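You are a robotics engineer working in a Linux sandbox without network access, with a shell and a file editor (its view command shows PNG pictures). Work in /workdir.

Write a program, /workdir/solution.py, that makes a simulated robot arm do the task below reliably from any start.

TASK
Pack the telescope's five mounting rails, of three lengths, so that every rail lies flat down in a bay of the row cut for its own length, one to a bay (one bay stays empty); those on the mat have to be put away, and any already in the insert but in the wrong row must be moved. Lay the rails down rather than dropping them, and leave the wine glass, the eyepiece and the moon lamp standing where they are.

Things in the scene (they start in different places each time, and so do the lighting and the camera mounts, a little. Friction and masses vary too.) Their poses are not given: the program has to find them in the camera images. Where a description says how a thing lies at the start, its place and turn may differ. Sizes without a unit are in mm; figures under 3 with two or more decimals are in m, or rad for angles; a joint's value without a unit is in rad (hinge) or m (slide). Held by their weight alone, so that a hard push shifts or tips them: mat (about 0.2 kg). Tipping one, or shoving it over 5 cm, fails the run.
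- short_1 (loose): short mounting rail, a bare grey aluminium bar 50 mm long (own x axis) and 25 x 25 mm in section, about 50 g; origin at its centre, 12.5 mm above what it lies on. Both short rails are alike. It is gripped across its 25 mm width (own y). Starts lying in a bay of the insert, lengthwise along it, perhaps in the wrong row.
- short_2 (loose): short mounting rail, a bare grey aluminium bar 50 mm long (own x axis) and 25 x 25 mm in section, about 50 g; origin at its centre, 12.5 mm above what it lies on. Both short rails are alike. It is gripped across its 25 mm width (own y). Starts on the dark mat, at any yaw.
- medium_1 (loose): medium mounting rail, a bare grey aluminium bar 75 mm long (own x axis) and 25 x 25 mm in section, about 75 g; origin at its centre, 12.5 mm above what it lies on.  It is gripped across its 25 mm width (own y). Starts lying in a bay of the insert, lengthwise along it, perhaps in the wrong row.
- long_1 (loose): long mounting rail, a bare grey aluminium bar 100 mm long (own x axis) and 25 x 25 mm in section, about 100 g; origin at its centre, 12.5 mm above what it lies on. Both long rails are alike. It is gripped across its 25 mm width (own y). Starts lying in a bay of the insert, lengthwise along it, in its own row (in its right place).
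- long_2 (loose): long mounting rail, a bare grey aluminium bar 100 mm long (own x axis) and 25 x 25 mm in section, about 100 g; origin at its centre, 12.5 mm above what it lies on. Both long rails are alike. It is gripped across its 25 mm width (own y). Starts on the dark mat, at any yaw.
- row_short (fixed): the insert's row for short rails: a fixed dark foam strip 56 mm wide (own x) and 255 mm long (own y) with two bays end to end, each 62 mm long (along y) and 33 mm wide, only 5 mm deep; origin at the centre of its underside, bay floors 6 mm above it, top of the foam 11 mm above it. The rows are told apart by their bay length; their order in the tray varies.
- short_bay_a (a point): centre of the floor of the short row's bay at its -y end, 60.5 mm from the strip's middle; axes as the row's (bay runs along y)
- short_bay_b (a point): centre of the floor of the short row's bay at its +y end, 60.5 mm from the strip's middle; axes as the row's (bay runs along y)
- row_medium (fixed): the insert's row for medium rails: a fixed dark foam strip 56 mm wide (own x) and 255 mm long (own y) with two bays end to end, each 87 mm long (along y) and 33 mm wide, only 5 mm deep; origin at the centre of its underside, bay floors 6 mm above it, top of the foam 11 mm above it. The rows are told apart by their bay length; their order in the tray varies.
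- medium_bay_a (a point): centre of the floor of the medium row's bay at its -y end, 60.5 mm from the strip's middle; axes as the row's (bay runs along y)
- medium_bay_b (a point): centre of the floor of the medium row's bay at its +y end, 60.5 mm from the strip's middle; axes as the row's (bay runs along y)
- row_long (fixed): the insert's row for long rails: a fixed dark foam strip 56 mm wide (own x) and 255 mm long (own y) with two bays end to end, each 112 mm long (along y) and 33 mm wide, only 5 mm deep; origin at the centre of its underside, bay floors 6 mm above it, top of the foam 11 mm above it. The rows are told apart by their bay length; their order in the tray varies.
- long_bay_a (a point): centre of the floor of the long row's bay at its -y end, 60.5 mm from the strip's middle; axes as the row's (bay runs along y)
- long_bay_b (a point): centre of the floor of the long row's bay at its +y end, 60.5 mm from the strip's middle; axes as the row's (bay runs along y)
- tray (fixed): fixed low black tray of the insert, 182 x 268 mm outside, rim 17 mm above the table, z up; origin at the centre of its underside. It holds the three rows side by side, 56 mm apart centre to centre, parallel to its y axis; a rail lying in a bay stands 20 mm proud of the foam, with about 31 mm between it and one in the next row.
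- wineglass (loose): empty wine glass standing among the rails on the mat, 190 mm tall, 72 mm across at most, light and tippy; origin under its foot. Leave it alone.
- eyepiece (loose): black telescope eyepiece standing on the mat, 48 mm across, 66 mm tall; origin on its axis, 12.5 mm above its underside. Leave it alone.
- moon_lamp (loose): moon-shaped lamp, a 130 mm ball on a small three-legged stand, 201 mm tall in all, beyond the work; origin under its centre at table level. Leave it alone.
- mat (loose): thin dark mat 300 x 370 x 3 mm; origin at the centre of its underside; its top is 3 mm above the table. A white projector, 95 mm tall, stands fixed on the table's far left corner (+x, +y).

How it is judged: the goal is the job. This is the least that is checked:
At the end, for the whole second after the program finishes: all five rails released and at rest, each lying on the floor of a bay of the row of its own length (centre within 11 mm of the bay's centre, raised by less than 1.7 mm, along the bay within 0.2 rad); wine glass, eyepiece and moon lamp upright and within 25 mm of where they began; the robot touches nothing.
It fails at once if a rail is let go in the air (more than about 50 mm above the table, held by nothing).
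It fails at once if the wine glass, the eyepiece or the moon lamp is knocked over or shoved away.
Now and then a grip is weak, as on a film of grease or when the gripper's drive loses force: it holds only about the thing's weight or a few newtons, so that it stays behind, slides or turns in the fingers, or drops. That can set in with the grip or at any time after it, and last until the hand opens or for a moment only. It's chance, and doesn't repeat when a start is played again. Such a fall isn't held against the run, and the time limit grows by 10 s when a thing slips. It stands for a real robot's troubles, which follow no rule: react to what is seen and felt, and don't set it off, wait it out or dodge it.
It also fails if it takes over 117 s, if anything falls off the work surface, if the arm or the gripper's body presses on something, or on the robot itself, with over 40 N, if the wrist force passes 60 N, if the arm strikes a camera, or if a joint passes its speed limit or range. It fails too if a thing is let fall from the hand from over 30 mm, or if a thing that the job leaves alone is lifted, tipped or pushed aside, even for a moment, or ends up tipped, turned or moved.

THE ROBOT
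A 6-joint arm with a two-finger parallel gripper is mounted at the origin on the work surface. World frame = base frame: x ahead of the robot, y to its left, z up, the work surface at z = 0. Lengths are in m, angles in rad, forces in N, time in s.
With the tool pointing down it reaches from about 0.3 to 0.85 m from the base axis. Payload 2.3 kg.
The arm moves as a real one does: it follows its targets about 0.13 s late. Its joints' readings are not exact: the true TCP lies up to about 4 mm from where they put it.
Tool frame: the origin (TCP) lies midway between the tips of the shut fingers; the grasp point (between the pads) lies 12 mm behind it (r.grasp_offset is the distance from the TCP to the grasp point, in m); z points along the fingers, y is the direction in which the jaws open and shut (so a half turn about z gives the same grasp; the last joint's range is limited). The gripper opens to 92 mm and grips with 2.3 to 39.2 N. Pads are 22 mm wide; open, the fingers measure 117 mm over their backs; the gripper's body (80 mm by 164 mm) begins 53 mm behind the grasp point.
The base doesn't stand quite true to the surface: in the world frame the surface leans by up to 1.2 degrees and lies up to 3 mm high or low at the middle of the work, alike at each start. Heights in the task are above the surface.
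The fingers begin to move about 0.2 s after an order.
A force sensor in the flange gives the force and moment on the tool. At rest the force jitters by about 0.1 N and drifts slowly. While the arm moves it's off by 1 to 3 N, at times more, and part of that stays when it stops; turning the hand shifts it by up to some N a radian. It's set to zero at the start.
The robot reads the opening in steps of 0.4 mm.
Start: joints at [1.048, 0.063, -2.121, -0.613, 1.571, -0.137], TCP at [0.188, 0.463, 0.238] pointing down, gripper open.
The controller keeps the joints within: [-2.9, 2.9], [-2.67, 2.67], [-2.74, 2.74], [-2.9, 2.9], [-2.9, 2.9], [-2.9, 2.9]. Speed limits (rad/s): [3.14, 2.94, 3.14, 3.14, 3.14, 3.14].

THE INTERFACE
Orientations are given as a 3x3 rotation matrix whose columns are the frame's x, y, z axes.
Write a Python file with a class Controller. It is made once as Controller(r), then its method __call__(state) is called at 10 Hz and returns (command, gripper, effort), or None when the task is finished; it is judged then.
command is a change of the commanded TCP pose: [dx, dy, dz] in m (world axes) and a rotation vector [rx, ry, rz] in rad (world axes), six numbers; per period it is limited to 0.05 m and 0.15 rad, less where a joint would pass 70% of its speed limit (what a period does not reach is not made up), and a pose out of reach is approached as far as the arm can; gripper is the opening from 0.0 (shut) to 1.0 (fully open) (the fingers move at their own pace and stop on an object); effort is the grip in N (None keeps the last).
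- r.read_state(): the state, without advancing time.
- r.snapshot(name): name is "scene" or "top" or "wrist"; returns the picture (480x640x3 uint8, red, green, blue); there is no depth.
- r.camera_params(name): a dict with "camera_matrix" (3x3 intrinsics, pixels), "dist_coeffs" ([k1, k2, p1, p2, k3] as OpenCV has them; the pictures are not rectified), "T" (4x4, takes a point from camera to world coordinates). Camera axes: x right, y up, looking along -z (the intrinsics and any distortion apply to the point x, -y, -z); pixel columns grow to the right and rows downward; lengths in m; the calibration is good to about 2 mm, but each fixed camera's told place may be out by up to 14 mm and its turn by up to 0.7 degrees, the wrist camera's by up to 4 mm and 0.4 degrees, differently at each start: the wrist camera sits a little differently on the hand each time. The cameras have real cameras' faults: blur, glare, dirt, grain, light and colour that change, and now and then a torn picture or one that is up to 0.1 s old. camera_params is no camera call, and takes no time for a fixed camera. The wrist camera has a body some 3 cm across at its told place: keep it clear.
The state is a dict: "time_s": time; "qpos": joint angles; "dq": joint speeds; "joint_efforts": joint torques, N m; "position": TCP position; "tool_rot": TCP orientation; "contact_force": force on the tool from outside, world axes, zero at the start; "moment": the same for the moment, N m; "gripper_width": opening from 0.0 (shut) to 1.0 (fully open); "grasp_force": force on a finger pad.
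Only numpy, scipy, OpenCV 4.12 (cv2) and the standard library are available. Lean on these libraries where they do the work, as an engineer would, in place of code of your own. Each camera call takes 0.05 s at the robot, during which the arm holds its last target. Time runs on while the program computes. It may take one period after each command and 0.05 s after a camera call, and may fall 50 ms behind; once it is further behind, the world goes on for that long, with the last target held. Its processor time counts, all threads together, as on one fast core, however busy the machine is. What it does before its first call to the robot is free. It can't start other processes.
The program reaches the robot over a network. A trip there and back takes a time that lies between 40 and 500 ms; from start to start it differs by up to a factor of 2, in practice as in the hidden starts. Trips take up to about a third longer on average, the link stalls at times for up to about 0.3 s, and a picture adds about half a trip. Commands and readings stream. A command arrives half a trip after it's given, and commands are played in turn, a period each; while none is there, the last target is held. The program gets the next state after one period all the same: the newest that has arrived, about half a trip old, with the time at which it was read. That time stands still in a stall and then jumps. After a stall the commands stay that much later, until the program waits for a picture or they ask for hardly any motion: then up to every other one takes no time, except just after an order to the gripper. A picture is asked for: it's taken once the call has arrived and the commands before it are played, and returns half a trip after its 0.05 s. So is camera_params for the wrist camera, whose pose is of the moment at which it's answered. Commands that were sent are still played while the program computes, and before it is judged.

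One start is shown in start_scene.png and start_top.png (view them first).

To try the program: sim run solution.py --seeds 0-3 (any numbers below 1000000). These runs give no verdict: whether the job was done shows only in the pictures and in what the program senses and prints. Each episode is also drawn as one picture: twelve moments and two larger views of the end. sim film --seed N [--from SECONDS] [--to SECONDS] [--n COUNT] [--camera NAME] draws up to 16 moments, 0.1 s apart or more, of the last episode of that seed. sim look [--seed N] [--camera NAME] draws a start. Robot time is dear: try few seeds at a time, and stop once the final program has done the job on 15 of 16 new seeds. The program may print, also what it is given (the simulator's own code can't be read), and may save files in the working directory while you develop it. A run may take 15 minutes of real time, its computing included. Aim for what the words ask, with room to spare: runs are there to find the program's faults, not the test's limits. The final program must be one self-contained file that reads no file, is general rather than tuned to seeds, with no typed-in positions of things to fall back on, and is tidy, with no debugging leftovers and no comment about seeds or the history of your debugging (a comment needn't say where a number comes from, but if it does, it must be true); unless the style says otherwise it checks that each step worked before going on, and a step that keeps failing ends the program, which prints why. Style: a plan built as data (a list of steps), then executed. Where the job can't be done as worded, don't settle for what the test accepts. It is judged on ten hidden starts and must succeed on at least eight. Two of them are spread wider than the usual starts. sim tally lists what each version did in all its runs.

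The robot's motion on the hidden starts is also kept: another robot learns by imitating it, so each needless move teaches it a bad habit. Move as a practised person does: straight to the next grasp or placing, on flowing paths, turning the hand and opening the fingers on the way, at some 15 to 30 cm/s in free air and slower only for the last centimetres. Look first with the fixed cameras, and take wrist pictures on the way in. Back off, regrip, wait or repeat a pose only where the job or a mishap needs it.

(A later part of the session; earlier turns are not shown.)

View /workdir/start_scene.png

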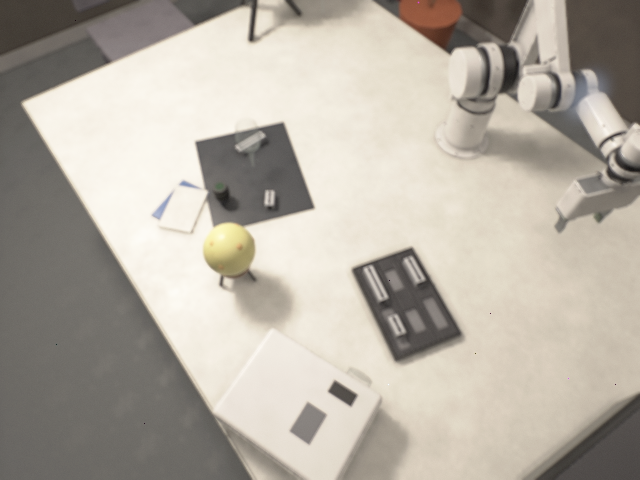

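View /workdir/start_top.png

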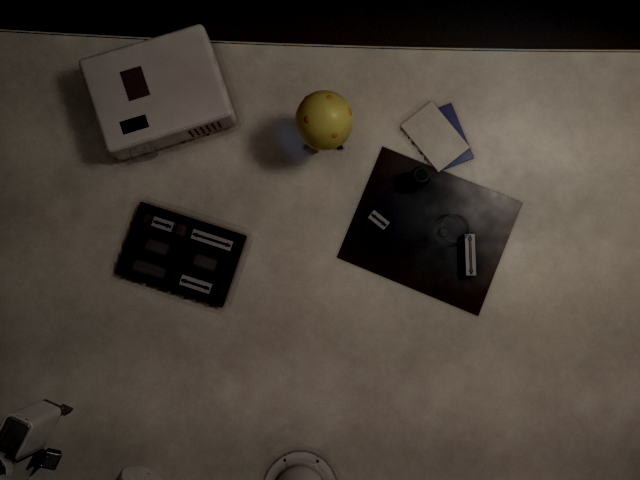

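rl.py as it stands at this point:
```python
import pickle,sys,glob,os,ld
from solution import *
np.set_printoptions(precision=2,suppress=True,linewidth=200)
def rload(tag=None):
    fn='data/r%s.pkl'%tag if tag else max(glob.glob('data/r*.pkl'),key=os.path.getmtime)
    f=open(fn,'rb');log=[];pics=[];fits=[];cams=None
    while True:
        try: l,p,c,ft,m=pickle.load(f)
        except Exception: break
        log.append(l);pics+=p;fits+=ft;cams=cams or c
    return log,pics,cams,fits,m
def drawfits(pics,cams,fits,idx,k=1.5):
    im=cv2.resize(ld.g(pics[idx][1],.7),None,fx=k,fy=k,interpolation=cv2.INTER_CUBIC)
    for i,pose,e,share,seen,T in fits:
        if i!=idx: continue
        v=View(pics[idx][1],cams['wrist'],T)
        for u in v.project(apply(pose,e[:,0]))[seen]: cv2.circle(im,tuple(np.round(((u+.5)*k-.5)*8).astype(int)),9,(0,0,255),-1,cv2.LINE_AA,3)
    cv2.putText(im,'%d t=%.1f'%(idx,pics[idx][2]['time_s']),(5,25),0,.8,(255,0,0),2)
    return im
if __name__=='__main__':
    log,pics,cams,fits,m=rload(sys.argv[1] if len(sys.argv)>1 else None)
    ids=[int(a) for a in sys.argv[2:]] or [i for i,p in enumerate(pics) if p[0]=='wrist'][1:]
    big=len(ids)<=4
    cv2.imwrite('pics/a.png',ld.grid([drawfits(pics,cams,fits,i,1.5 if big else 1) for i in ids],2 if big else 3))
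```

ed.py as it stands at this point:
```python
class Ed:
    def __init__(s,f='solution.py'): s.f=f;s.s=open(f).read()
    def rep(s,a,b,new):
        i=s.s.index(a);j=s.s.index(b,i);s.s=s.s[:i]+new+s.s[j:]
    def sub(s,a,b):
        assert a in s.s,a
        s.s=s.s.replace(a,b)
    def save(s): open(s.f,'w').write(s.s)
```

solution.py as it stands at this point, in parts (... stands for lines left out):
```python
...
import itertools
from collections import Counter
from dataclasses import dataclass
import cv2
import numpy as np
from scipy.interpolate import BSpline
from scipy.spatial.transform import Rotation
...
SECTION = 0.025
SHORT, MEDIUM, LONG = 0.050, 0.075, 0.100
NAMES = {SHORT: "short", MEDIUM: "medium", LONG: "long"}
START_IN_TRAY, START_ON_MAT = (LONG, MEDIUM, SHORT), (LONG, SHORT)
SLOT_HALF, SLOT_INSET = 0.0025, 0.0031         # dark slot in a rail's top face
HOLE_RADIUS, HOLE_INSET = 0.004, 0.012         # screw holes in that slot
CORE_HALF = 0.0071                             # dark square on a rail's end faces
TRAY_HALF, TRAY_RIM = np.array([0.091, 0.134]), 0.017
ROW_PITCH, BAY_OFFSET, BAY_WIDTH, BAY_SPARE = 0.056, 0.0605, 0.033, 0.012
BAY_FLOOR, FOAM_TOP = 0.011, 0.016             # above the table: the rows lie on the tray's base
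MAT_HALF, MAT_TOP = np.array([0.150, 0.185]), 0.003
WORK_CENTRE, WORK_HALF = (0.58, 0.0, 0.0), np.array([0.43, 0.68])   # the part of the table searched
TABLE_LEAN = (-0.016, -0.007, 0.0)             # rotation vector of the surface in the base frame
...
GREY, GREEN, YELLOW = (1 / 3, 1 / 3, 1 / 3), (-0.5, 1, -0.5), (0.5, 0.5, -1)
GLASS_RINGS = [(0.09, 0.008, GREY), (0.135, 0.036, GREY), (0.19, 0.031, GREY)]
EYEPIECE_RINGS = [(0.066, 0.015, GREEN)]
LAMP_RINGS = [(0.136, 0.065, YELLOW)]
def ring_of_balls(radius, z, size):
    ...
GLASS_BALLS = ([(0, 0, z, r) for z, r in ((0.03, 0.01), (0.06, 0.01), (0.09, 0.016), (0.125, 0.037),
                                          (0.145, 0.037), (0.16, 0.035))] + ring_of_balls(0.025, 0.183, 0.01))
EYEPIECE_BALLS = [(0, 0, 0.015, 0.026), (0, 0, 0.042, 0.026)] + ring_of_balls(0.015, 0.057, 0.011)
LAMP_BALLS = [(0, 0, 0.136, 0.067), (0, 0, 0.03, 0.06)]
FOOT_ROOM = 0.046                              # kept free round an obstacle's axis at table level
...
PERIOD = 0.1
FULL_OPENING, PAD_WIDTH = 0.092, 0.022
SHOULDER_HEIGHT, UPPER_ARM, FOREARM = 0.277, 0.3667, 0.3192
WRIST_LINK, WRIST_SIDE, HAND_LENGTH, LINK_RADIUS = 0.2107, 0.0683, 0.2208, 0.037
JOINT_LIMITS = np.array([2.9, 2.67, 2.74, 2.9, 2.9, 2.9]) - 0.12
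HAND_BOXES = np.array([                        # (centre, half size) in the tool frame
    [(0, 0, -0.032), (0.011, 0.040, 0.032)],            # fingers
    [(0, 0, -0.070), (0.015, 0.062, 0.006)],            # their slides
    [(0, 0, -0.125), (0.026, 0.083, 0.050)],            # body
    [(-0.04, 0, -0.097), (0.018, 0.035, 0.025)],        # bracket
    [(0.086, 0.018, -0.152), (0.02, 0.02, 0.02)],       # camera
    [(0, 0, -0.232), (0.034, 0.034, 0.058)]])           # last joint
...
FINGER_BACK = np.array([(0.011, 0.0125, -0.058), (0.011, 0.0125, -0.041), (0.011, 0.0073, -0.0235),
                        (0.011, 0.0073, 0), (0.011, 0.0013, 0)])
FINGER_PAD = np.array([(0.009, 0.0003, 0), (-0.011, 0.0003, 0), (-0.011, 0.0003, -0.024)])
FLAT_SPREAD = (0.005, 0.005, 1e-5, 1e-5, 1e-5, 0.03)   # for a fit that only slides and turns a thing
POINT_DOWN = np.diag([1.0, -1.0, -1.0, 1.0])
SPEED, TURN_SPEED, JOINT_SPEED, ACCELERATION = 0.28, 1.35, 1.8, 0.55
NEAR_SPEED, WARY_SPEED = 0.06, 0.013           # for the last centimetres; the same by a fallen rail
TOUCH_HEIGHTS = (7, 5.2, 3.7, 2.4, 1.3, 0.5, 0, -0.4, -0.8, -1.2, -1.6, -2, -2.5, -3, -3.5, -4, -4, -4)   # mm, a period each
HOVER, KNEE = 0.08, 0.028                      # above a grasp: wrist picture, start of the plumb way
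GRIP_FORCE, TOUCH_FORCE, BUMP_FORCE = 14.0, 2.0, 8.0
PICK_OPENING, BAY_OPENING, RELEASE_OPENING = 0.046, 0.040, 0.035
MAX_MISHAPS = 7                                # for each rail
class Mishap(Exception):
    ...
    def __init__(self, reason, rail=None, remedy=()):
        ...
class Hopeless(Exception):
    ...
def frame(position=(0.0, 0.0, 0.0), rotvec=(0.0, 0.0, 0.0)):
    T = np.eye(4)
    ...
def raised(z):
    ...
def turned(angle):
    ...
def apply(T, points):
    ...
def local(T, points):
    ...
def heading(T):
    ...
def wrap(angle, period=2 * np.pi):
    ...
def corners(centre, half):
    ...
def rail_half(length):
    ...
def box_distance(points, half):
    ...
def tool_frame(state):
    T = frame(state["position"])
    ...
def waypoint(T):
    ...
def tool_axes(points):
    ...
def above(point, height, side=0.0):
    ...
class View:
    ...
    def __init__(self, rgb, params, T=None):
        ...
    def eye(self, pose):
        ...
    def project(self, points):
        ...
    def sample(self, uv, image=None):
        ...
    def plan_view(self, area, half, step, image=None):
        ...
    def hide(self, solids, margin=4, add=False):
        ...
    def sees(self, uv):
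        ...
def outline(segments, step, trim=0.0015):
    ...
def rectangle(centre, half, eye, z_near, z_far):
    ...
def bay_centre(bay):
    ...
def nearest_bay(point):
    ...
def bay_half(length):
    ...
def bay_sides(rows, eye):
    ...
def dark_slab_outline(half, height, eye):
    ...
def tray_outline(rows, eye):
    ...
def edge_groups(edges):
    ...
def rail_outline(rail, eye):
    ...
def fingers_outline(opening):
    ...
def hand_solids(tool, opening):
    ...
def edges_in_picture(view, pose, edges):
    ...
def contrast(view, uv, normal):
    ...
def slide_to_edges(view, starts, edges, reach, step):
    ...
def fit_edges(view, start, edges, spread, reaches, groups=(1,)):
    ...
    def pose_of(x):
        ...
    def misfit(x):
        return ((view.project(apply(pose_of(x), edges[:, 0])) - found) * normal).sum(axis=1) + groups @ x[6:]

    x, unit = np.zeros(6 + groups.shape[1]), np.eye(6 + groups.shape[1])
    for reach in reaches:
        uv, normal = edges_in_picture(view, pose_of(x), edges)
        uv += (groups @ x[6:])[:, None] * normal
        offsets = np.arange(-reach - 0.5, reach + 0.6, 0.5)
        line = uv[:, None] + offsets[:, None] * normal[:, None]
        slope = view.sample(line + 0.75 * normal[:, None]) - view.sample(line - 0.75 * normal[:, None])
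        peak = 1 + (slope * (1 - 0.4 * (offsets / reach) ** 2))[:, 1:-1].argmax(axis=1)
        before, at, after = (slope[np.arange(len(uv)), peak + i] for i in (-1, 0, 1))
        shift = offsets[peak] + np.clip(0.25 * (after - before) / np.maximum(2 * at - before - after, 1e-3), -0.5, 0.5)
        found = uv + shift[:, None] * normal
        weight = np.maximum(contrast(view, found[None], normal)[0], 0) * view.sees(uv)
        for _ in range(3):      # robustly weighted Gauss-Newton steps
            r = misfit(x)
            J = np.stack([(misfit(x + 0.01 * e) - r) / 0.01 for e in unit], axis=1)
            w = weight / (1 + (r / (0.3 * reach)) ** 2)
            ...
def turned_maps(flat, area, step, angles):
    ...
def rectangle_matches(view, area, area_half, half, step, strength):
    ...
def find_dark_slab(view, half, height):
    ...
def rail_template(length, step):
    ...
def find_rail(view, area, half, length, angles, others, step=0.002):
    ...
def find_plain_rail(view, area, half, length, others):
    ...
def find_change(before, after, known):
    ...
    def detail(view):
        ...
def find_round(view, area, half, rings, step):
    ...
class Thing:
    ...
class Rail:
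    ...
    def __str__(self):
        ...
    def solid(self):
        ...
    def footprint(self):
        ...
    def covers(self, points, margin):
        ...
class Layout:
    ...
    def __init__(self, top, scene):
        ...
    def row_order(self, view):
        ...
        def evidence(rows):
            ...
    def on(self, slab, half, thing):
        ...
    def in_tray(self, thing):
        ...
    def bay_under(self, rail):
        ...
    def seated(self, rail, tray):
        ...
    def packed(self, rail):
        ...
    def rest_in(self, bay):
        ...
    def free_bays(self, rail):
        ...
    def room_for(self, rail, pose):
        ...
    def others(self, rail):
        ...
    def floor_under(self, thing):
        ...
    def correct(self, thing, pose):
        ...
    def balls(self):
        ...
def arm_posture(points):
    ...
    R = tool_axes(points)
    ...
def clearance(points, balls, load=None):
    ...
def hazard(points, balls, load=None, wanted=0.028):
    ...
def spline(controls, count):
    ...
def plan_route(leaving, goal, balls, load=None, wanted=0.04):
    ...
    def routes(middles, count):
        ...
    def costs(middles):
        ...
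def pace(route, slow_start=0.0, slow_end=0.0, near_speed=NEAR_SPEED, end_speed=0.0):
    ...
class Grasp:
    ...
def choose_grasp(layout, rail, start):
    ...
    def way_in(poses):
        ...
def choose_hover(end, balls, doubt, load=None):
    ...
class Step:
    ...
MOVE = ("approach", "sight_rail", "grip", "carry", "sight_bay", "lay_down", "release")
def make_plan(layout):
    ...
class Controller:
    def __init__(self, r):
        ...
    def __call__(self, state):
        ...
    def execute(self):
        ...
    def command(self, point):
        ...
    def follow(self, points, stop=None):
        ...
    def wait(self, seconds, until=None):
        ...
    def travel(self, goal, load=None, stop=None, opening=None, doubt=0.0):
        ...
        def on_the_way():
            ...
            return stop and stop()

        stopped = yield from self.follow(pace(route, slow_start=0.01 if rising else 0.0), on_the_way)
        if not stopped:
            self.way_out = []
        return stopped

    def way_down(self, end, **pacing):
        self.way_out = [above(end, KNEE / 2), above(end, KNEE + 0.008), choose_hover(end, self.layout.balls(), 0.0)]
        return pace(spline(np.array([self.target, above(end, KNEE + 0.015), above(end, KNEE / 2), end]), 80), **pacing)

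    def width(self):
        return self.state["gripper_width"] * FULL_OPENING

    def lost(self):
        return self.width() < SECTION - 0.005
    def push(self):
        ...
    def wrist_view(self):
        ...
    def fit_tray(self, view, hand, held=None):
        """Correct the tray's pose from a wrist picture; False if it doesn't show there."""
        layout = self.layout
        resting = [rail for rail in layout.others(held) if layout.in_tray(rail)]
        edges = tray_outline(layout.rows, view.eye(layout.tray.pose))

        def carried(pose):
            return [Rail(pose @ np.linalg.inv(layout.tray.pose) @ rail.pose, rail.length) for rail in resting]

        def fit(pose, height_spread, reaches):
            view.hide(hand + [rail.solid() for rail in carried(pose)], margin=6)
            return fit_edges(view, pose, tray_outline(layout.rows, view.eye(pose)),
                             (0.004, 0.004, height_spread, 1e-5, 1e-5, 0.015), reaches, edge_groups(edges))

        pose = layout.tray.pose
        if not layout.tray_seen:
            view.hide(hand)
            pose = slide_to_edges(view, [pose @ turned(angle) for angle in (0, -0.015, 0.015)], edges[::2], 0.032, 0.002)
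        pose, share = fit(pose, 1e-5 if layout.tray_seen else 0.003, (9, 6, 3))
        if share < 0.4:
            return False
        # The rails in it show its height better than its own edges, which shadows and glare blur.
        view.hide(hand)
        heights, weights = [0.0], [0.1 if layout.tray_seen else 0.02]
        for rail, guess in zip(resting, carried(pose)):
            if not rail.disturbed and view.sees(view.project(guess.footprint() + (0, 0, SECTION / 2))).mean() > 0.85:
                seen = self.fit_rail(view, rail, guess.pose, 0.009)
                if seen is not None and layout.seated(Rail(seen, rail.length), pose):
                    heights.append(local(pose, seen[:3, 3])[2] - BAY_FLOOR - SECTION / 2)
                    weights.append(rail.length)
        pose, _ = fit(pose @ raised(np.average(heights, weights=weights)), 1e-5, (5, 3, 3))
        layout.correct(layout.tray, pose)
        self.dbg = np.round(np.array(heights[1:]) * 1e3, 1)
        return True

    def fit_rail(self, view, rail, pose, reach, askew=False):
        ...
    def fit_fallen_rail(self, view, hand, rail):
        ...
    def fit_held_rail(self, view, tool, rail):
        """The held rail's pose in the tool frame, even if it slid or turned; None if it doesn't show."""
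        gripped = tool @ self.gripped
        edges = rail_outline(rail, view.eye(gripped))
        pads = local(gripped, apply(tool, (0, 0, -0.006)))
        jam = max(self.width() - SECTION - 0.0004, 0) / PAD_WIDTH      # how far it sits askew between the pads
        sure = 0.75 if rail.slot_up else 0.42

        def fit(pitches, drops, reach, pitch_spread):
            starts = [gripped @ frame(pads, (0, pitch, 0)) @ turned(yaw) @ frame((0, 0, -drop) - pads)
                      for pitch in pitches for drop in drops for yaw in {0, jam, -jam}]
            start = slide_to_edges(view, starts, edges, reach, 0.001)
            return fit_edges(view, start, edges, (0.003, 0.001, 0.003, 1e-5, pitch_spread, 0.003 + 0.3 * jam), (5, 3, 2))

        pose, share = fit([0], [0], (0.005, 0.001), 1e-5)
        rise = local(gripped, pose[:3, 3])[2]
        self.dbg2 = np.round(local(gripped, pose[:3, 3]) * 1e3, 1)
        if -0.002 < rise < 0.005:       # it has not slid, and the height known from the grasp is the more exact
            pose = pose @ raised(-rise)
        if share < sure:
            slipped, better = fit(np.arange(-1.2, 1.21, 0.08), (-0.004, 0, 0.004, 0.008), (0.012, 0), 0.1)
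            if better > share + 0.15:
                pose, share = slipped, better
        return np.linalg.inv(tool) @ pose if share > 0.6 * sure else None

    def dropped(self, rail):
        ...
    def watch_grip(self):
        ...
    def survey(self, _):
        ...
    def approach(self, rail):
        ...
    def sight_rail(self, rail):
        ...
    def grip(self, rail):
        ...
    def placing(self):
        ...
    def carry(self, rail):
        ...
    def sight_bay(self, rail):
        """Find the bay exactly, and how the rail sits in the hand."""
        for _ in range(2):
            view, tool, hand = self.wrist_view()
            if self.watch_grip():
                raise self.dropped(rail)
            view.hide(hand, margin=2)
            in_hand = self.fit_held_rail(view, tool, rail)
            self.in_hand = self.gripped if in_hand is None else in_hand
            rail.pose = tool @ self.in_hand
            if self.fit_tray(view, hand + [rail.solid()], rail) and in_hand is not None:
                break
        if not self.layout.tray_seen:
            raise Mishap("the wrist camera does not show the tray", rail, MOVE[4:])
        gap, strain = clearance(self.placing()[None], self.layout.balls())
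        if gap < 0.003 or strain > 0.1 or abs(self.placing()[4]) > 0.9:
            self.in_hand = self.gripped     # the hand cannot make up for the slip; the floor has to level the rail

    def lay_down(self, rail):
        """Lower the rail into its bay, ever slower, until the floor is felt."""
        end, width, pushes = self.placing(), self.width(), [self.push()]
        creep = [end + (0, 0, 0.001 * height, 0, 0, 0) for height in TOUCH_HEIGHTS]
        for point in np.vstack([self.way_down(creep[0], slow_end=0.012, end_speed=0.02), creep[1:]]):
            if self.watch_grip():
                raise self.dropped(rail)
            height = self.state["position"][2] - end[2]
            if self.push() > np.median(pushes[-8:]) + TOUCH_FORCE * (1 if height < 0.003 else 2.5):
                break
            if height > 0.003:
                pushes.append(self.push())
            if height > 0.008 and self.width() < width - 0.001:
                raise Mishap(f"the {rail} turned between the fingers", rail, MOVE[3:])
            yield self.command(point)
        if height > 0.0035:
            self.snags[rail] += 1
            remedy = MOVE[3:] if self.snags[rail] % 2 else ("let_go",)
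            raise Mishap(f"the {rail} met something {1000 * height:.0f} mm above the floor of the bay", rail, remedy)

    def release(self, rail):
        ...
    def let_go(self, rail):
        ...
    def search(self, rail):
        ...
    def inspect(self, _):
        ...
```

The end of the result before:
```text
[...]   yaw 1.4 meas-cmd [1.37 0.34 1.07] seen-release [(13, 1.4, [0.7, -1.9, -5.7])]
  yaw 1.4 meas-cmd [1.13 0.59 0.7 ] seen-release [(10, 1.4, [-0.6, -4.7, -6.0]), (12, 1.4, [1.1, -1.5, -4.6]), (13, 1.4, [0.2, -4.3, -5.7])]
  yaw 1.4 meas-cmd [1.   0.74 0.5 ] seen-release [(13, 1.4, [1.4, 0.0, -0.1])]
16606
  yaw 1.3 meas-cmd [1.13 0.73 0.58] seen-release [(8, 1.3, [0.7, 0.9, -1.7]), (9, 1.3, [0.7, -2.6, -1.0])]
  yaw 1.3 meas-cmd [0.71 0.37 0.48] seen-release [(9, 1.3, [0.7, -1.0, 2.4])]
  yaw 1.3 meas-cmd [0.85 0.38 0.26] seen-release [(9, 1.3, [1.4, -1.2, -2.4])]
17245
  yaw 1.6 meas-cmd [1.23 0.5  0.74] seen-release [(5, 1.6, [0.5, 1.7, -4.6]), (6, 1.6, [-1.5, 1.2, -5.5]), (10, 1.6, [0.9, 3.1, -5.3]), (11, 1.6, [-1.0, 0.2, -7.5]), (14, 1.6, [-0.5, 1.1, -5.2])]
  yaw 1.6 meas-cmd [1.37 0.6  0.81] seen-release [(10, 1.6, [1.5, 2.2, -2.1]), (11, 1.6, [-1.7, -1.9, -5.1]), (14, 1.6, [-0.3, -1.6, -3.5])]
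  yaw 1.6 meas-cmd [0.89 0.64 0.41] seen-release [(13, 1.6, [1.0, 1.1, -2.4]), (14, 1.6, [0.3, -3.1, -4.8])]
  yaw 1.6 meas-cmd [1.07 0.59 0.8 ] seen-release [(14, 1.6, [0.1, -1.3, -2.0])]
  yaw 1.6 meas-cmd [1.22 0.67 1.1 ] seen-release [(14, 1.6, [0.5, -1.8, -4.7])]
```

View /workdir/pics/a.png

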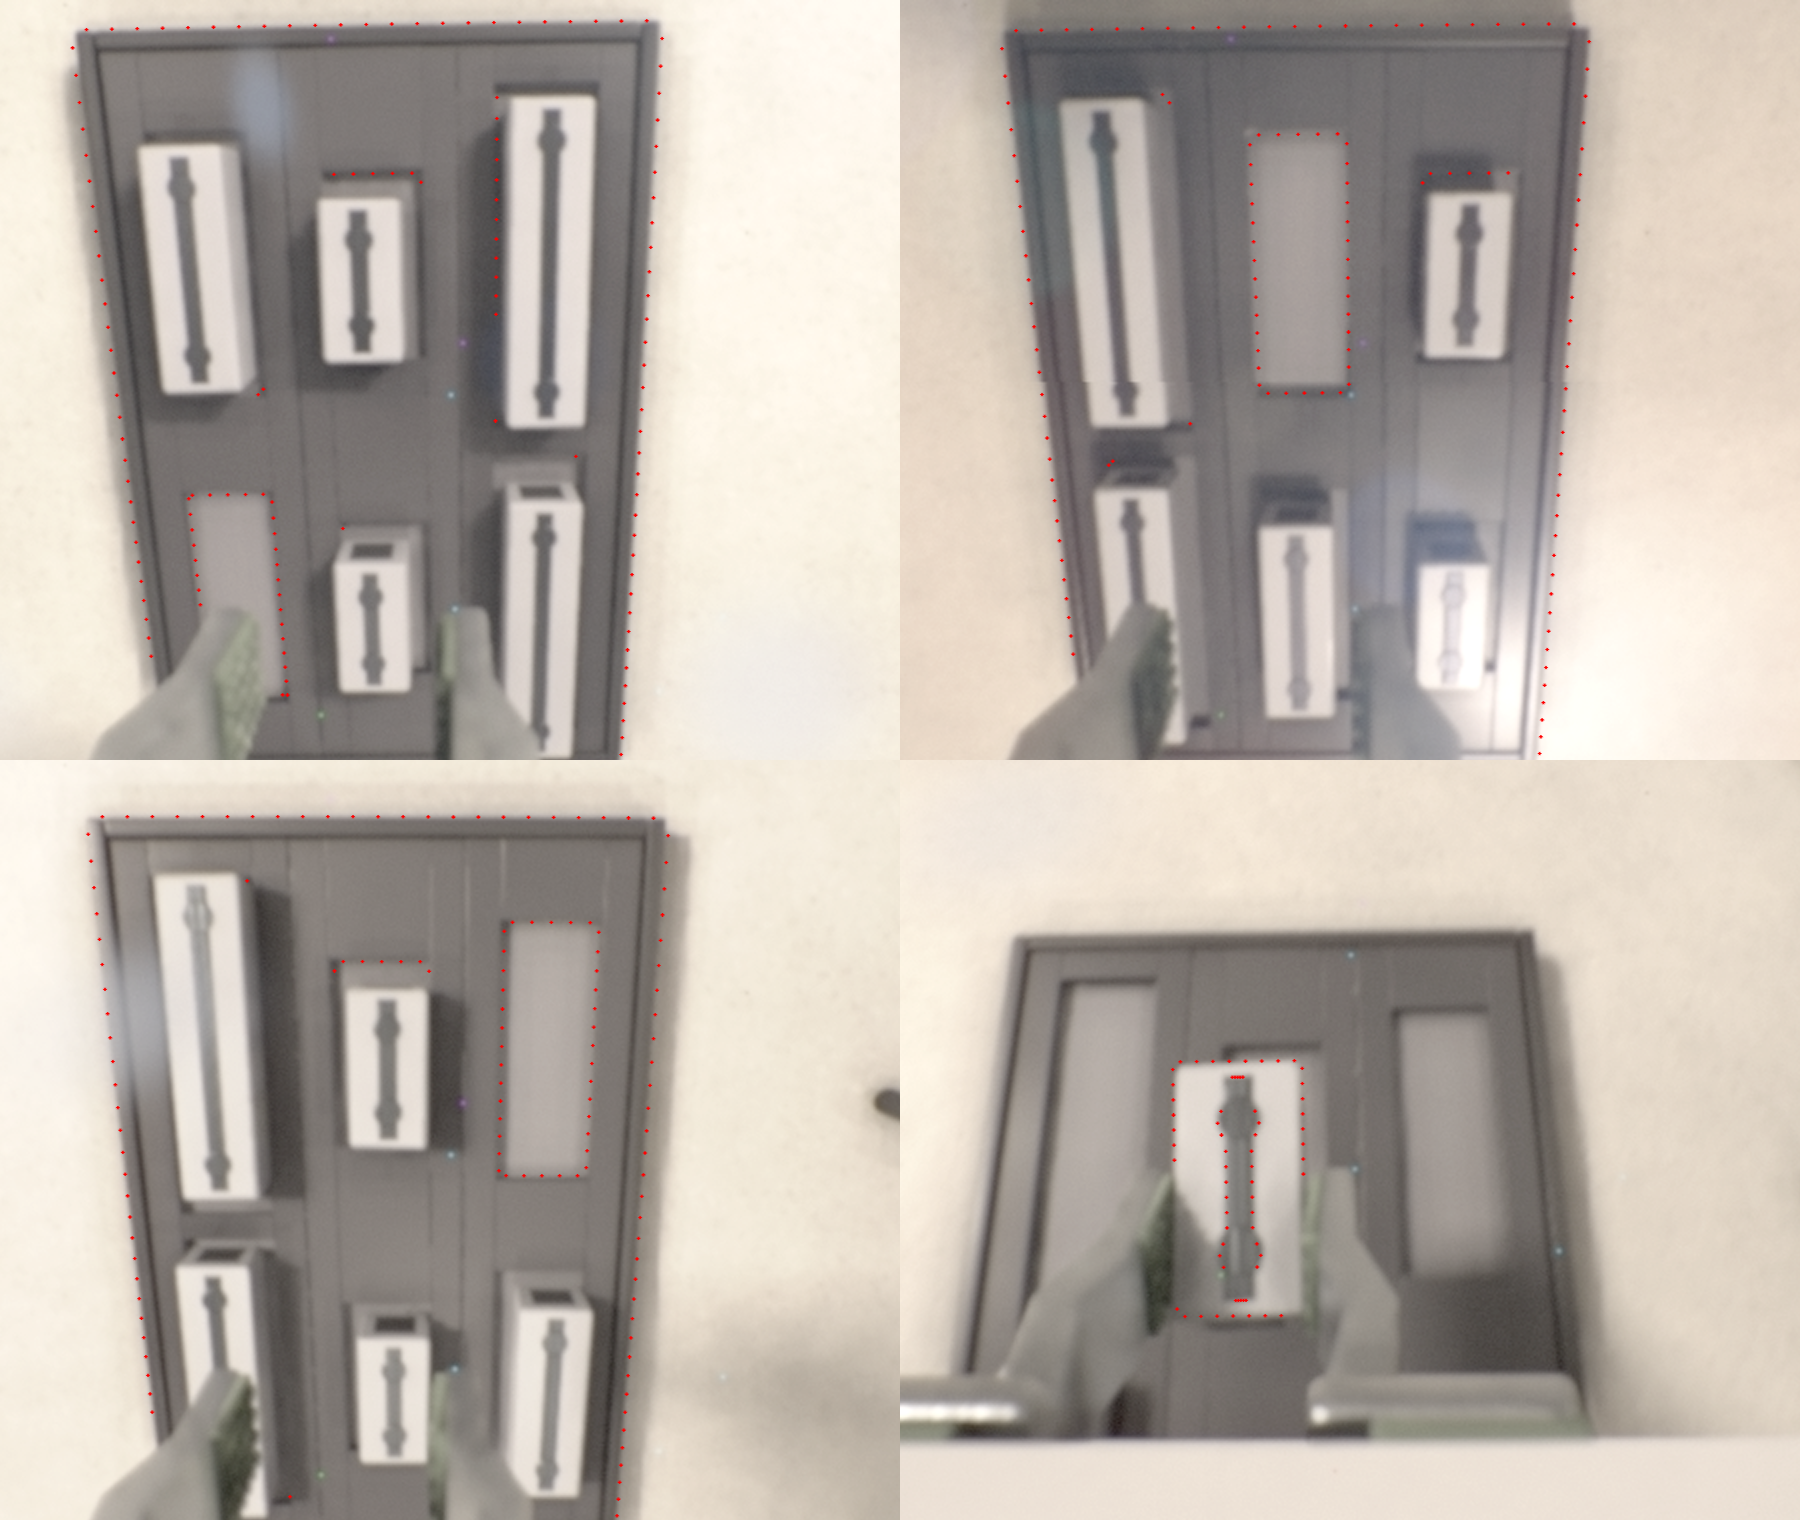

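```bash
cd /workdir; python3 - <<'E'
from rl import *
log,pics,cams,fits,m=rload('17063');i=[k for k,p in enumerate(pics) if 28<p[2]['time_s']<29][0]
f=[f for f in fits if f[0]==i][0];v=View(pics[i][1],cams['wrist'],f[5]);tool=tool_frame(pics[i][2]);v.hide(hand_solids(tool,.0255),2)
r=Rail(f[1],SHORT)
for pitch in(-.4,-.2,0,.2,.4):
    T=f[1]@frame(rotvec=(0,pitch,0));E=rail_outline(r,v.eye(T))
    T0=slide_to_edges(v,[T@turned(a)@raised(z) for a in(-.04,0,.04) for z in(-.005,0,.005)],E,(.012,.002),.001)
    P,q=fit_edges(v,T0,E,(.003,.001,.003,1e-5,1e-5,.03),(5,3,2));print(pitch,q,local(f[1],P[:3,3])*1e3,np.degrees(wrap(heading(P)-heading(f[1]))),v.eye(P))
log,pics,cams,fits,m=rload('17289')
F=[f for f in fits if f[0]==8];big=[f for f in F if len(f[2])>200]
cv2.imwrite('pics/a.png',drawfits(pics,cams,[f for f in F if len(f[2])<=200]+big[-1:],8,2))
for st,tg,op,n,c in log:
  if n in('lay_down','release') and st['contact_force'][2]>6: print('%.2f'%st['time_s'],n,tg[:3]*1e3,st['position']*1e3,st['contact_force'],'%.1f %.1f'%(st['gripper_width']*92,st['grasp_force']))
  if n in('grip',) and st['contact_force'][2]>6: print('%.2f'%st['time_s'],n,st['contact_force'])
E
```

View /workdir/pics/a.png

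```text
-0.4 0.8805970149253731 [ 9.49 -0.04 -4.13] 1.0740767414505457 [ 0.03 -0.02  0.18]
-0.2 0.9701492537313433 [ 7.86  0.12 -6.04] 1.7839173936840547 [-0.   -0.02  0.19]
0 0.9230769230769231 [ 5.23 -0.31 -2.55] 2.9002192701039484 [-0.04 -0.02  0.18]
0.2 0.75 [ 4.31 -0.27 -0.68] 3.401998769670574 [-0.07 -0.01  0.17]
0.4 0.53125 [ 4.59 -0.12  0.85] 4.114571159135396 [-0.1  -0.01  0.15]
9.67 release [482.87 289.6   17.02] [483.61 290.18  17.02] [-3.52 -3.53 11.41] 25.1 14.0
9.75 release [482.87 289.6   17.02] [483.7  290.24  17.  ] [-9.97 -6.71 18.8 ] 25.1 14.0
9.83 release [482.87 289.6   17.02] [483.73 290.27  16.94] [-16.27  -9.69  26.22] 25.1 14.1
9.97 release [482.87 289.6   17.02] [483.81 290.29  16.87] [-18.9  -10.1   28.36] 25.1 14.1
19.41 release [502.55 171.25  17.34] [503.63 171.9   17.31] [ 1.38 -0.55  8.32] 25.1 14.0
19.50 release [502.55 171.25  17.34] [504.05 172.01  17.34] [ 0.79 -0.6  10.25] 25.1 14.0
19.61 release [502.55 171.25  17.34] [504.24 172.03  17.3 ] [ 0.96 -0.74 10.53] 25.1 14.0
29.62 release [423.68 280.15  19.01] [424.91 281.    19.02] [1.84 9.93 6.66] 25.1 14.0
29.72 release [423.68 280.15  19.01] [425.11 281.11  19.02] [ 1.59 10.08  7.45] 25.1 14.0
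```

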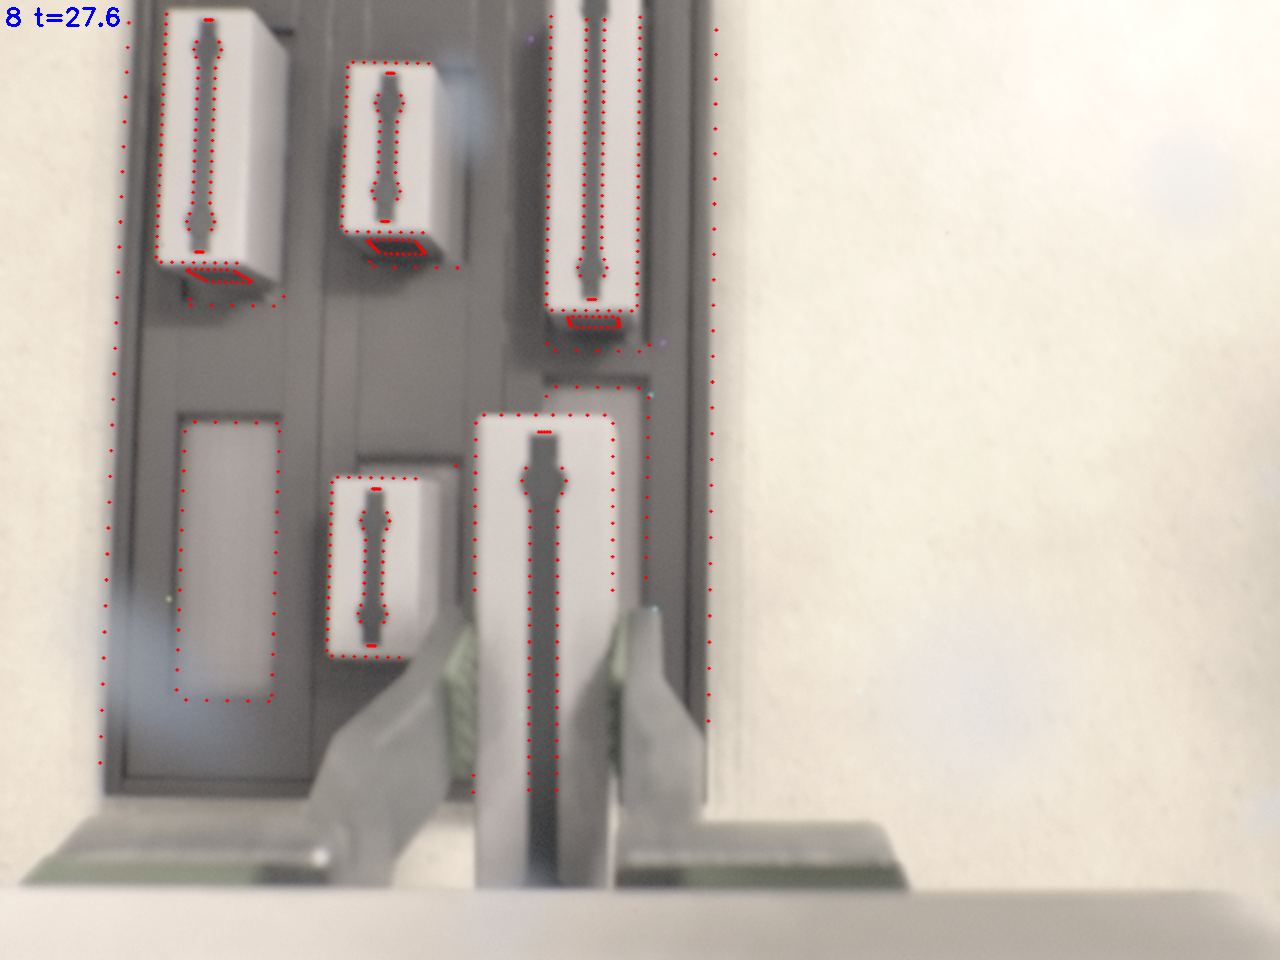

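```bash
cd /workdir; cat > t10.py <<'E'
from rl import *
import solution as S,inspect
src=inspect.getsource(S.fit_edges)
def variant(*subs):
    s=src
    for a,b in subs:
        assert a in s,a
        s=s.replace(a,b)
    d=dict(vars(S));exec(s,d);return d['fit_edges']
SL="slope = view.sample(line + 0.75 * normal[:, None]) - view.sample(line - 0.75 * normal[:, None])"
HL="hi,lo = view.sample(line + 0.75 * normal[:, None]), view.sample(line - 0.75 * normal[:, None]); "
V={'base':variant(),
 'log':variant((SL,HL+"slope=200*(hi-lo)/(hi+lo+10)")),
 'log2':variant((SL,HL+"slope=2e4*(hi-lo)/(hi+lo+10)**2")),
 'sharp':variant((SL,HL+"slope=(hi-lo)-.25*(view.sample(line + 2.5 * normal[:, None])-view.sample(line - 2.5 * normal[:, None]))")),
 'logsharp':variant((SL,HL+"slope=((hi-lo)-.25*(view.sample(line + 2.5 * normal[:, None])-view.sample(line - 2.5 * normal[:, None])))*200/(hi+lo+10)")),
 'logsoft':variant((SL,HL+"slope=200*(hi-lo)/(hi+lo+10)"),("(0.3 * reach)","max(1.5,0.3*reach)")),
}
cases=[]
for tag in sys.argv[1:]:
    log,pics,cams,fits,m=rload(tag);ref=None
    for i,p in enumerate(pics):
        big=[f for f in fits if f[0]==i and len(f[2])>200]
        if not big or i==0: continue
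        _,T,E,_,seen,C=big[-1];v=View(p[1],cams['wrist'],C)
        longs=[f[1] for f in fits if f[0]==i and len(f[2])<200 and f[3]>.8 and np.ptp(f[2][:,0,0])>.09 and abs(local(T,f[1][:3,3])[2]-.0235)<.008]
        if ref is None and longs: ref=local(T,longs[0][:3,3])
        longs=[P for P in longs if np.linalg.norm(local(T,P[:3,3])-ref)<.02]
        P=None
        if longs:
            r=Rail(longs[0],LONG);P=longs[0]@raised(.0235-local(T,longs[0][:3,3])[2]);v.hide(hand_solids(tool_frame(p[2]),p[2]['gripper_width']*.092))
            P,_=fit_edges(v,P,rail_outline(r,v.eye(P)),FLAT_SPREAD,(5,3,2));v.hide([])
        cases.append((tag,v,T,E[seen],P))
rng=np.random.default_rng(0)
for name,f in V.items():
  for slide in(0,1):
    out={};yaw={};rng=np.random.default_rng(0);sh=[]
    for tag,v,T,E,P in cases:
        for _ in range(3):
            T0=T@frame((*rng.uniform(-.003,.003,2),0),(0,0,rng.uniform(-.008,.008)))
            if slide: T0=slide_to_edges(v,[T0],E[::2],.006,.001)
            Q,q=f(v,T0,E,(.004,.004,1e-5,1e-5,1e-5,.015),(6,4,3,3) if slide else(9,6,3,5,3,3),edge_groups(E));sh.append(q)
            yaw.setdefault(tag,[]).append(heading(Q))
            if P is not None: out.setdefault(tag,[]).append(local(Q,P[:3,3])[:2]*1e3)
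    d=np.concatenate([np.array(a)-np.mean(a,0) for a in out.values()]);y=np.concatenate([np.array(a)-np.median(a) for a in yaw.values()])*1e3
    print('%9s'%name,slide,'sd',d.std(0),'max',np.abs(d).max(0),'yaw %.1f %.1f'%(y.std(),np.abs(y).max()),'share %.2f'%np.mean(sh),'means',np.array([np.mean(a,0)[0] for a in out.values()]))
E
python3 t10.py 17455 17289 17171 17063 16606 17245
```

```text
     base 0 sd [0.82 0.97] max [2.01 2.23] yaw 4.3 13.4 share 0.80 means [-55.65 -55.34  57.31 -58.43   0.8  -55.31]
     base 1 sd [0.78 0.9 ] max [1.99 2.22] yaw 4.1 13.2 share 0.79 means [-55.65 -55.34  57.31 -58.42   1.5  -55.34]
      log 0 sd [0.74 1.  ] max [2.02 2.17] yaw 4.1 15.1 share 0.81 means [-55.65 -55.4   57.33 -58.44  -0.32 -55.82]
      log 1 sd [0.68 0.87] max [1.52 2.05] yaw 4.0 14.4 share 0.80 means [-55.66 -55.36  57.33 -58.41   1.41 -55.83]
     log2 0 sd [0.75 1.09] max [1.83 2.08] yaw 4.1 15.5 share 0.81 means [-55.64 -55.83  57.18 -59.27  -0.66 -55.54]
     log2 1 sd [0.78 0.82] max [1.58 2.03] yaw 4.0 15.3 share 0.82 means [-55.64 -55.42  57.32 -58.41   0.4  -55.79]
    sharp 0 sd [0.7  0.93] max [1.83 2.17] yaw 4.6 15.4 share 0.80 means [-55.64 -55.21  57.31 -58.43   1.43 -55.56]
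    sharp 1 sd [0.7 0.9] max [1.84 2.15] yaw 4.4 14.0 share 0.80 means [-55.64 -55.21  57.31 -58.41   1.58 -55.59]
 logsharp 0 sd [0.79 1.2 ] max [2.11 2.73] yaw 4.1 15.5 share 0.81 means [-55.65 -55.21  57.32 -59.11  -0.43 -55.83]
 logsharp 1 sd [0.73 0.9 ] max [2.02 1.95] yaw 4.2 14.5 share 0.82 means [-55.64 -55.21  57.33 -58.25   1.16 -55.91]
  logsoft 0 sd [0.71 0.98] max [1.57 2.25] yaw 4.1 15.0 share 0.81 means [-55.66 -55.48  57.31 -58.39  -0.43 -55.73]
  logsoft 1 sd [0.67 0.86] max [1.47 1.95] yaw 4.0 15.0 share 0.81 means [-55.65 -55.42  57.3  -58.38   1.32 -55.79]
```

```bash
cd /workdir; python3 - <<'E'
from ed import Ed
e=Ed();rep,sub=e.rep,e.sub
sub("        slope = view.sample(line + 0.75 * normal[:, None]) - view.sample(line - 0.75 * normal[:, None])\n","""        bright, dark = (view.sample(line + side * normal[:, None]) for side in (0.75, -0.75))
        slope = 200 * (bright - dark) / (bright + dark + 10)
""")
sub("(0.3 * reach)","max(0.3 * reach, 1.2)")
sub("""        pose = layout.tray.pose
        if not layout.tray_seen:
            view.hide(hand)
            pose = slide_to_edges(view, [pose @ turned(angle) for angle in (0, -0.015, 0.015)], edges[::2], 0.032, 0.002)
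        pose, share = fit(pose, 1e-5 if layout.tray_seen else 0.003, (9, 6, 3))
""","""        pose = layout.tray.pose
        if not layout.tray_seen:
            view.hide(hand)
            pose = slide_to_edges(view, [pose @ turned(angle) for angle in (0, -0.015, 0.015)], edges[::2], 0.032, 0.002)
        view.hide(hand + [rail.solid() for rail in carried(pose)], margin=8)
        pose = slide_to_edges(view, [pose], edges[::2], 0.007, 0.001)
        pose, share = fit(pose, 1e-5 if layout.tray_seen else 0.003, (6, 4, 3))
""")
sub("(0.004, 0.004, height_spread, 1e-5, 1e-5, 0.015)","(0.004, 0.004, height_spread, 1e-5, 1e-5, 0.01)")
rep("        edges = rail_outline(rail, view.eye(gripped))","        rise = local(gripped",'''        pads = local(gripped, apply(tool, (0, 0, -0.006)))
        jam = 0.03 + max(self.width() - SECTION, 0) / PAD_WIDTH        # how far it may sit askew between the pads
        sure = 0.7 if rail.slot_up else 0.4

        def fit(pitches, drops, reach, pitch_spread):
            starts = [gripped @ frame(pads, (0, pitch, 0)) @ turned(yaw) @ frame((0, 0, -drop) - pads)
                      for pitch in pitches for drop in drops for yaw in (0, jam, -jam)]
            start = slide_to_edges(view, starts, rail_outline(rail, view.eye(gripped)), reach, 0.001)
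            spread = 0.003, 0.001, 0.003, 1e-5, pitch_spread, 0.6 * jam
            return fit_edges(view, start, rail_outline(rail, view.eye(start)), spread, (5, 3, 2))

        pose, share = fit([0], [0, 0.005], (0.008, 0.001), 1e-5)
''')
sub("if -0.002 < rise < 0.005:","if -0.0025 < rise < 0.005:")
sub("np.arange(-1.2, 1.21, 0.08), (-0.004, 0, 0.004, 0.008)","np.arange(-1.2, 1.21, 0.1), (-0.004, 0, 0.004, 0.008)")
sub("""    def way_down(self, end, **pacing):
""","""    def way_down(self, end, **pacing):
        \"\"\"Waypoints from a standstill above down to end, making up for where the arm rests off its target.\"\"\"
        end = end - np.r_[np.clip(self.state["position"][:2] - self.target[:2], -0.001, 0.001), 0, 0, 0, 0]
""")
sub("""        creep = [end + (0, 0, 0.001 * height, 0, 0, 0) for height in TOUCH_HEIGHTS]
        for point in np.vstack([self.way_down(creep[0], slow_end=0.012, end_speed=0.02), creep[1:]]):
""","""        rises = 0.001 * np.outer(TOUCH_HEIGHTS, np.eye(6)[2])
        points = self.way_down(end + rises[0], slow_end=0.012, end_speed=0.02)
        for point in np.vstack([points, points[-1] + rises[1:] - rises[0]]):
""")
e.save()
E
python3 - <<'E'
s=open('/workdir/solution.py').read()
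s=s.replace("""            if self.watch_grip():
                raise self.dropped(rail)
            height =""","""            if self.target is points[-1] or np.allclose(self.target,points[-1]):
                yield from self.wait(0.3)
                view,tool,hand=self.wrist_view();import copy;keep=self.layout;old=keep.tray.pose.copy();k=keep.rails.index(rail)
                self.layout=copy.deepcopy(keep);r2=self.layout.rails[k];r2.pose=tool@self.in_hand
                ok=self.fit_tray(view,hand+[r2.solid()],r2)
                print('   LOW',ok,'tray moved',np.round(local(old,self.layout.tray.pose[:3,3])*1e3,1),'rail in bay',np.round((local(self.layout.tray.pose,r2.pose[:3,3])[:2]-bay_centre(self.grasp.bay))*1e3,1))
                self.layout=keep
            if self.watch_grip():
                raise self.dropped(rail)
            height =""")
open('/workdir/dev.py','w').write(s+open('/workdir/devtail.py').read())
E
sim run dev.py --seeds 11-13
```

```text
seed 11: ran (37.95 s, 0.81 s of it while the program computed)
  peaks (forces smoothed over 0.04 s; joint_speed as a share of its limit): {'wrist_N': 11.99, 'joint_speed': 0.25}
  printed:
      0.1 survey  [0.91, 0.92, 0.89, 1.0, 1.0, 1.0, 0.92, 1.0, 0.96] (0.075, 0.1, 0.05)3[ 0.  29.8  1.  81.7]
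    tag 16858
      0.6 approach short rail [] skew 0.00 off 0 lean 0 bay (2, 1) gap 253
      4.2 sight_rail short rail [0.77, 0.91, 0.73, 0.91]  tray [504.7 125.9  -3.5] -0.274 [1.6]  rail [519.9 184.5  19.7]
      4.7 grip short rail [] inhand [ 0.  -0.   0.7] [0. 0. 0.] w 25.1
      7.8 sight_bay short rail [0.86, 0.8, 0.82] inhand [-0.8 -0.2  0.7] [ 0.  -0.   0.1] w 25.1 tray [503.6 125.6  -3.5] -0.281 [] [-0.8  0.2 -1.3]
       LOW True tray moved [-1.9 -0.8 -0. ] rail in bay [1.1 0.2]
      8.2 lay_down short rail [0.67, 0.65] h -2.6 cmd -4.0
     12.1 approach short rail [] skew 0.48 off -3 lean -35 bay (2, -1) gap 28
     14.7 sight_rail short rail [0.98]  tray [503.6 125.6  -3.5] -0.281 []  rail [ 437.5 -242.4   19.4]
     15.1 grip short rail [] inhand [ 5.2 -0.   0.2] [0. 0. 0.] w 25.1
     19.4 sight_bay short rail [0.97, 0.7, 0.89, 0.73, 0.72] inhand [ 7.2  0.1 -1.5] [ 0.6 -0.   0.8] w 25.1 tray [502.9 126.6  -3.7] -0.266 [ 0.3 -0.8] [ 2.6 -0.1  0.5]
       LOW False tray moved [0. 0. 0.] rail in bay [0.2 0.8]
     19.9 lay_down short rail [0.4] h 0.5 cmd -1.6
     23.2 approach long rail [] skew 0.00 off 0 lean 0 bay (1, 1) gap 35
     25.7 sight_rail long rail [0.97]  tray [502.9 126.6  -3.7] -0.266   rail [ 551.8 -255.5   18.6]
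     26.1 grip long rail [] inhand [ 0.  -0.  -1.4] [0. 0. 0.] w 25.1
     30.6 sight_bay long rail [0.84, 0.71, 0.81, 0.69] inhand [ 0.2  0.1 -1.4] [ 0.  -0.   0.1] w 25.1 tray [502.9 127.5  -3.7] -0.277 [-0.1] [ 0.2 -0.1  3.5]
       LOW True tray moved [-0.9 -2.7 -0.4] rail in bay [-0.1  0.7]
     31.1 lay_down long rail [0.72, 0.98, 0.73] h -0.7 cmd -3.5
     34.6 inspect  [0.78, 0.99, 1.0, 1.0, 0.98, 0.8, 0.98, 0.94, 1.0, 1.0, 0.99]  tray [503.2 125.3  -3.5] -0.274 [ 1.  -0.3  0.5 -1. ] 
          long rail [0.4 0.7 0.7] -0.2
          medium rail [-0.9  0.1 -0.2] -0.2
          short rail [ 3.   0.7 -0.4] -0.0
          long rail [0.9 1.9 0.3] -0.2
          short rail [ 2.1  0.8 -1.1] 0.1
    All five rails lie in their bays.
    cpu [('approach', 0.52)]
seed 12: ran (38.13 s, 0.86 s of it while the program computed)
  peaks (forces smoothed over 0.04 s; joint_speed as a share of its limit): {'wrist_N': 17.47, 'joint_speed': 0.4}
  printed:
      0.1 survey  [0.83, 1.0, 1.0, 1.0, 1.0, 0.98, 0.98, 1.0, 0.96] (0.05, 0.1, 0.075)3[ 0.  27.8  1.  69.8]
    tag 17093
      0.3 approach short rail [] skew 0.00 off 0 lean 0 bay (0, 1) gap 351
      3.5 sight_rail short rail [0.77, 0.96, 0.77, 0.95]  tray [505.1 292.5  -7.2] -0.186 [1.4]  rail [520.2 362.5  15.8]
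      3.9 grip short rail [] inhand [ 0.  -0.   0.4] [0. 0. 0.] w 25.1
      6.9 sight_bay short rail [0.92, 0.85, 0.84] inhand [-1.  -0.3  0.4] [-0.  -0.  -0.2] w 25.1 tray [504.2 293.3  -7.2] -0.190 [] [-1.   0.3 -1.2]
       LOW True tray moved [-0.7  6.3  0. ] rail in bay [-0.6 -0.2]
      7.3 lay_down short rail [0.74, 0.73] h 0.8 cmd -1.2
     10.1 approach short rail [] skew 0.00 off 1 lean 10 bay (0, -1) gap 30
     13.1 sight_rail short rail [0.9]  tray [504.2 293.3  -7.2] -0.190 []  rail [ 473.6 -158.2   14.7]
     13.4 grip short rail [] inhand [ 1.   0.  -0.4] [-0. -0.  0.] w 25.1
     17.7 sight_bay short rail [0.86, 0.71, 0.98, 0.96, 0.68] inhand [ 3.7 -0.3 -0.9] [ 0.  -0.   0.3] w 25.1 tray [504.  296.8  -7.2] -0.190 [0.1 0.1] [-2.8 -0.3  1.6]
       LOW True tray moved [ 0.8 -0.1  0. ] rail in bay [-0.   0.7]
     18.1 lay_down short rail [0.53, 0.53] h -1.7 cmd -4.0
     21.5 approach long rail [] skew 0.00 off 2 lean 20 bay (1, 1) gap 31
     25.2 sight_rail long rail [1.0]  tray [504.  296.8  -7.2] -0.190 []  rail [ 501.2 -374.4   21.5]
     25.5 grip long rail [] inhand [-2.1 -0.  -0.1] [0. 0. 0.] w 25.1
     31.2 sight_bay long rail [0.96, 0.83, 0.93, 0.87] inhand [-2.2 -0.4 -0.1] [ 0.   0.  -0.1] w 25.1 tray [505.2 296.5  -7.6] -0.181 [-1.3] [-0.1  0.4 -1.4]
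       LOW True tray moved [-0.7 -3.5 -0. ] rail in bay [-0.6 -0.1]
     31.7 lay_down long rail [0.75, 0.75] h 0.7 cmd -1.6
     34.8 inspect  [0.81, 0.99, 1.0, 1.0, 0.82, 0.98, 0.94, 1.0, 0.99, 0.9]  tray [503.3 290.5  -7.7] -0.185 [ 0.6 -1.5 -0.5] 
          long rail [ 1.5 -1.1  0.8] -0.3
          medium rail [-0.2 -0.7 -1. ] -0.3
          short rail [ 1.   1.9 -1.3] -0.3
          long rail [ 1.   4.2 -0.2] 0.1
          short rail [ 0.3  6.3 -0.6] -0.5
    All five rails lie in their bays.
    cpu [('approach', 0.52)]
seed 13: ran (47.48 s, 0.85 s of it while the program computed)
  peaks (forces smoothed over 0.04 s; joint_speed as a share of its limit): {'wrist_N': 12.85, 'joint_speed': 0.3}
  printed:
      0.1 survey  [0.92, 0.86, 1.0, 0.94, 0.96, 0.93, 1.0, 1.0, 0.94] (0.05, 0.075, 0.1)3[ 1.  -2.8  1.  48.1]
    tag 17330
      0.4 approach short rail [] skew 0.00 off 0 lean 0 bay (0, -1) gap 298
      3.6 sight_rail short rail [0.96, 0.96, 0.92, 0.96]  tray [447.7 343.9  -8.5] -0.139 [-1.8]  rail [438.8 284.4  15.2]
      3.9 grip short rail [] inhand [ 0.  -0.   0.7] [0. 0. 0.] w 25.1
      6.8 sight_bay short rail [0.9, 0.89, 0.98, 0.91] inhand [ 0.1 -0.1  0.7] [-0.  -0.   0.2] w 25.1 tray [447.1 344.6  -7.5] -0.138 [2.1] [0.1 0.1 2.3]
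       LOW True tray moved [-0.5 -0.9  0. ] rail in bay [-0.5 -0. ]
      7.3 lay_down short rail [0.81, 0.82] h -1.4 cmd -4.0
     10.7 approach medium rail [] skew 0.00 off 0 lean 0 bay (1, 1) gap 345
     12.4 sight_rail medium rail [0.86, 0.96, 0.83, 0.96]  tray [447.7 346.3  -7.1] -0.140 [1.]  rail [513.3 400.1  16.6]
     12.8 grip medium rail [] inhand [ 0.  -0.   0.5] [0. 0. 0.] w 25.1
     15.8 sight_bay medium rail [0.94, 0.86, 0.85] inhand [-2.9  0.2  0.5] [-0.  -0.   0.1] w 25.1 tray [447.1 345.9  -7.1] -0.139 [] [-2.9 -0.2  1. ]
       LOW True tray moved [-0.7 -0.4 -0. ] rail in bay [-0.4 -0.1]
     16.2 lay_down medium rail [0.88, 0.86] h 0.8 cmd -1.6
     19.3 approach short rail [] skew 0.00 off 0 lean 0 bay (0, 1) gap 33
     22.7 sight_rail short rail [0.96]  tray [447.1 345.9  -7.1] -0.139 []  rail [ 603.2 -171.7   16.9]
     23.3 grip short rail [] inhand [ 0.  -0.  -1.5] [0. 0. 0.] w 25.1
     28.3 sight_bay short rail [0.89, 0.91, 0.87, 0.89] inhand [ 1.1 -0.1 -1.5] [-0.  -0.   0.3] w 25.1 tray [445.6 348.1  -5.9] -0.137 [2.8] [1.1 0.1 1.3]
       LOW True tray moved [-0.3 -3.1 -0. ] rail in bay [-0.4  0.2]
     28.8 lay_down short rail [0.84, 0.84] h -2.3 cmd -4.0
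     32.4 approach long rail [] skew 0.00 off 0 lean 0 bay (2, 1) gap 66
     35.7 sight_rail long rail [0.9]  tray [445.6 348.1  -5.9] -0.137 []  rail [ 409.1 -186.7   22.6]
     36.1 grip long rail [] inhand [-0.   0.  -1.1] [0. 0. 0.] w 24.7
     41.0 sight_bay long rail [0.93, 0.86, 0.91, 0.88, 0.85] inhand [ 3.3  0.4 -1.1] [-0.   0.  -0.2] w 24.7 tray [448.7 347.7  -5.4] -0.139 [1.2 0.2] [-3.3  0.4 -0.4]
       LOW False tray moved [0. 0. 0.] rail in bay [-0.3  0.2]
     41.5 lay_down long rail [0.38] h 1.9 cmd -0.8
     44.2 inspect  [0.91, 1.0, 1.0, 1.0, 0.93, 0.96, 1.0, 0.88, 1.0, 1.0]  tray [447.3 345.9  -5.9] -0.138 [ 0.9 -1.6 -1.1] 
          long rail [ 1.1 -1.1 -1.9] -0.0
          medium rail [0.9 1.2 1.2] 0.0
          short rail [ 2.2  1.  -0.2] 0.2
          long rail [ 2.1  2.4 -1.2] 0.1
          short rail [-0.6  3.4 -0.8] 0.1
    All five rails lie in their bays.
    cpu [('approach', 0.53)]
seed 11 drawn, picture: /workdir/pics/film_28_11.png
seed 12 drawn, picture: /workdir/pics/film_28_12.png
seed 13 drawn, picture: /workdir/pics/film_28_13.png
3 run
```

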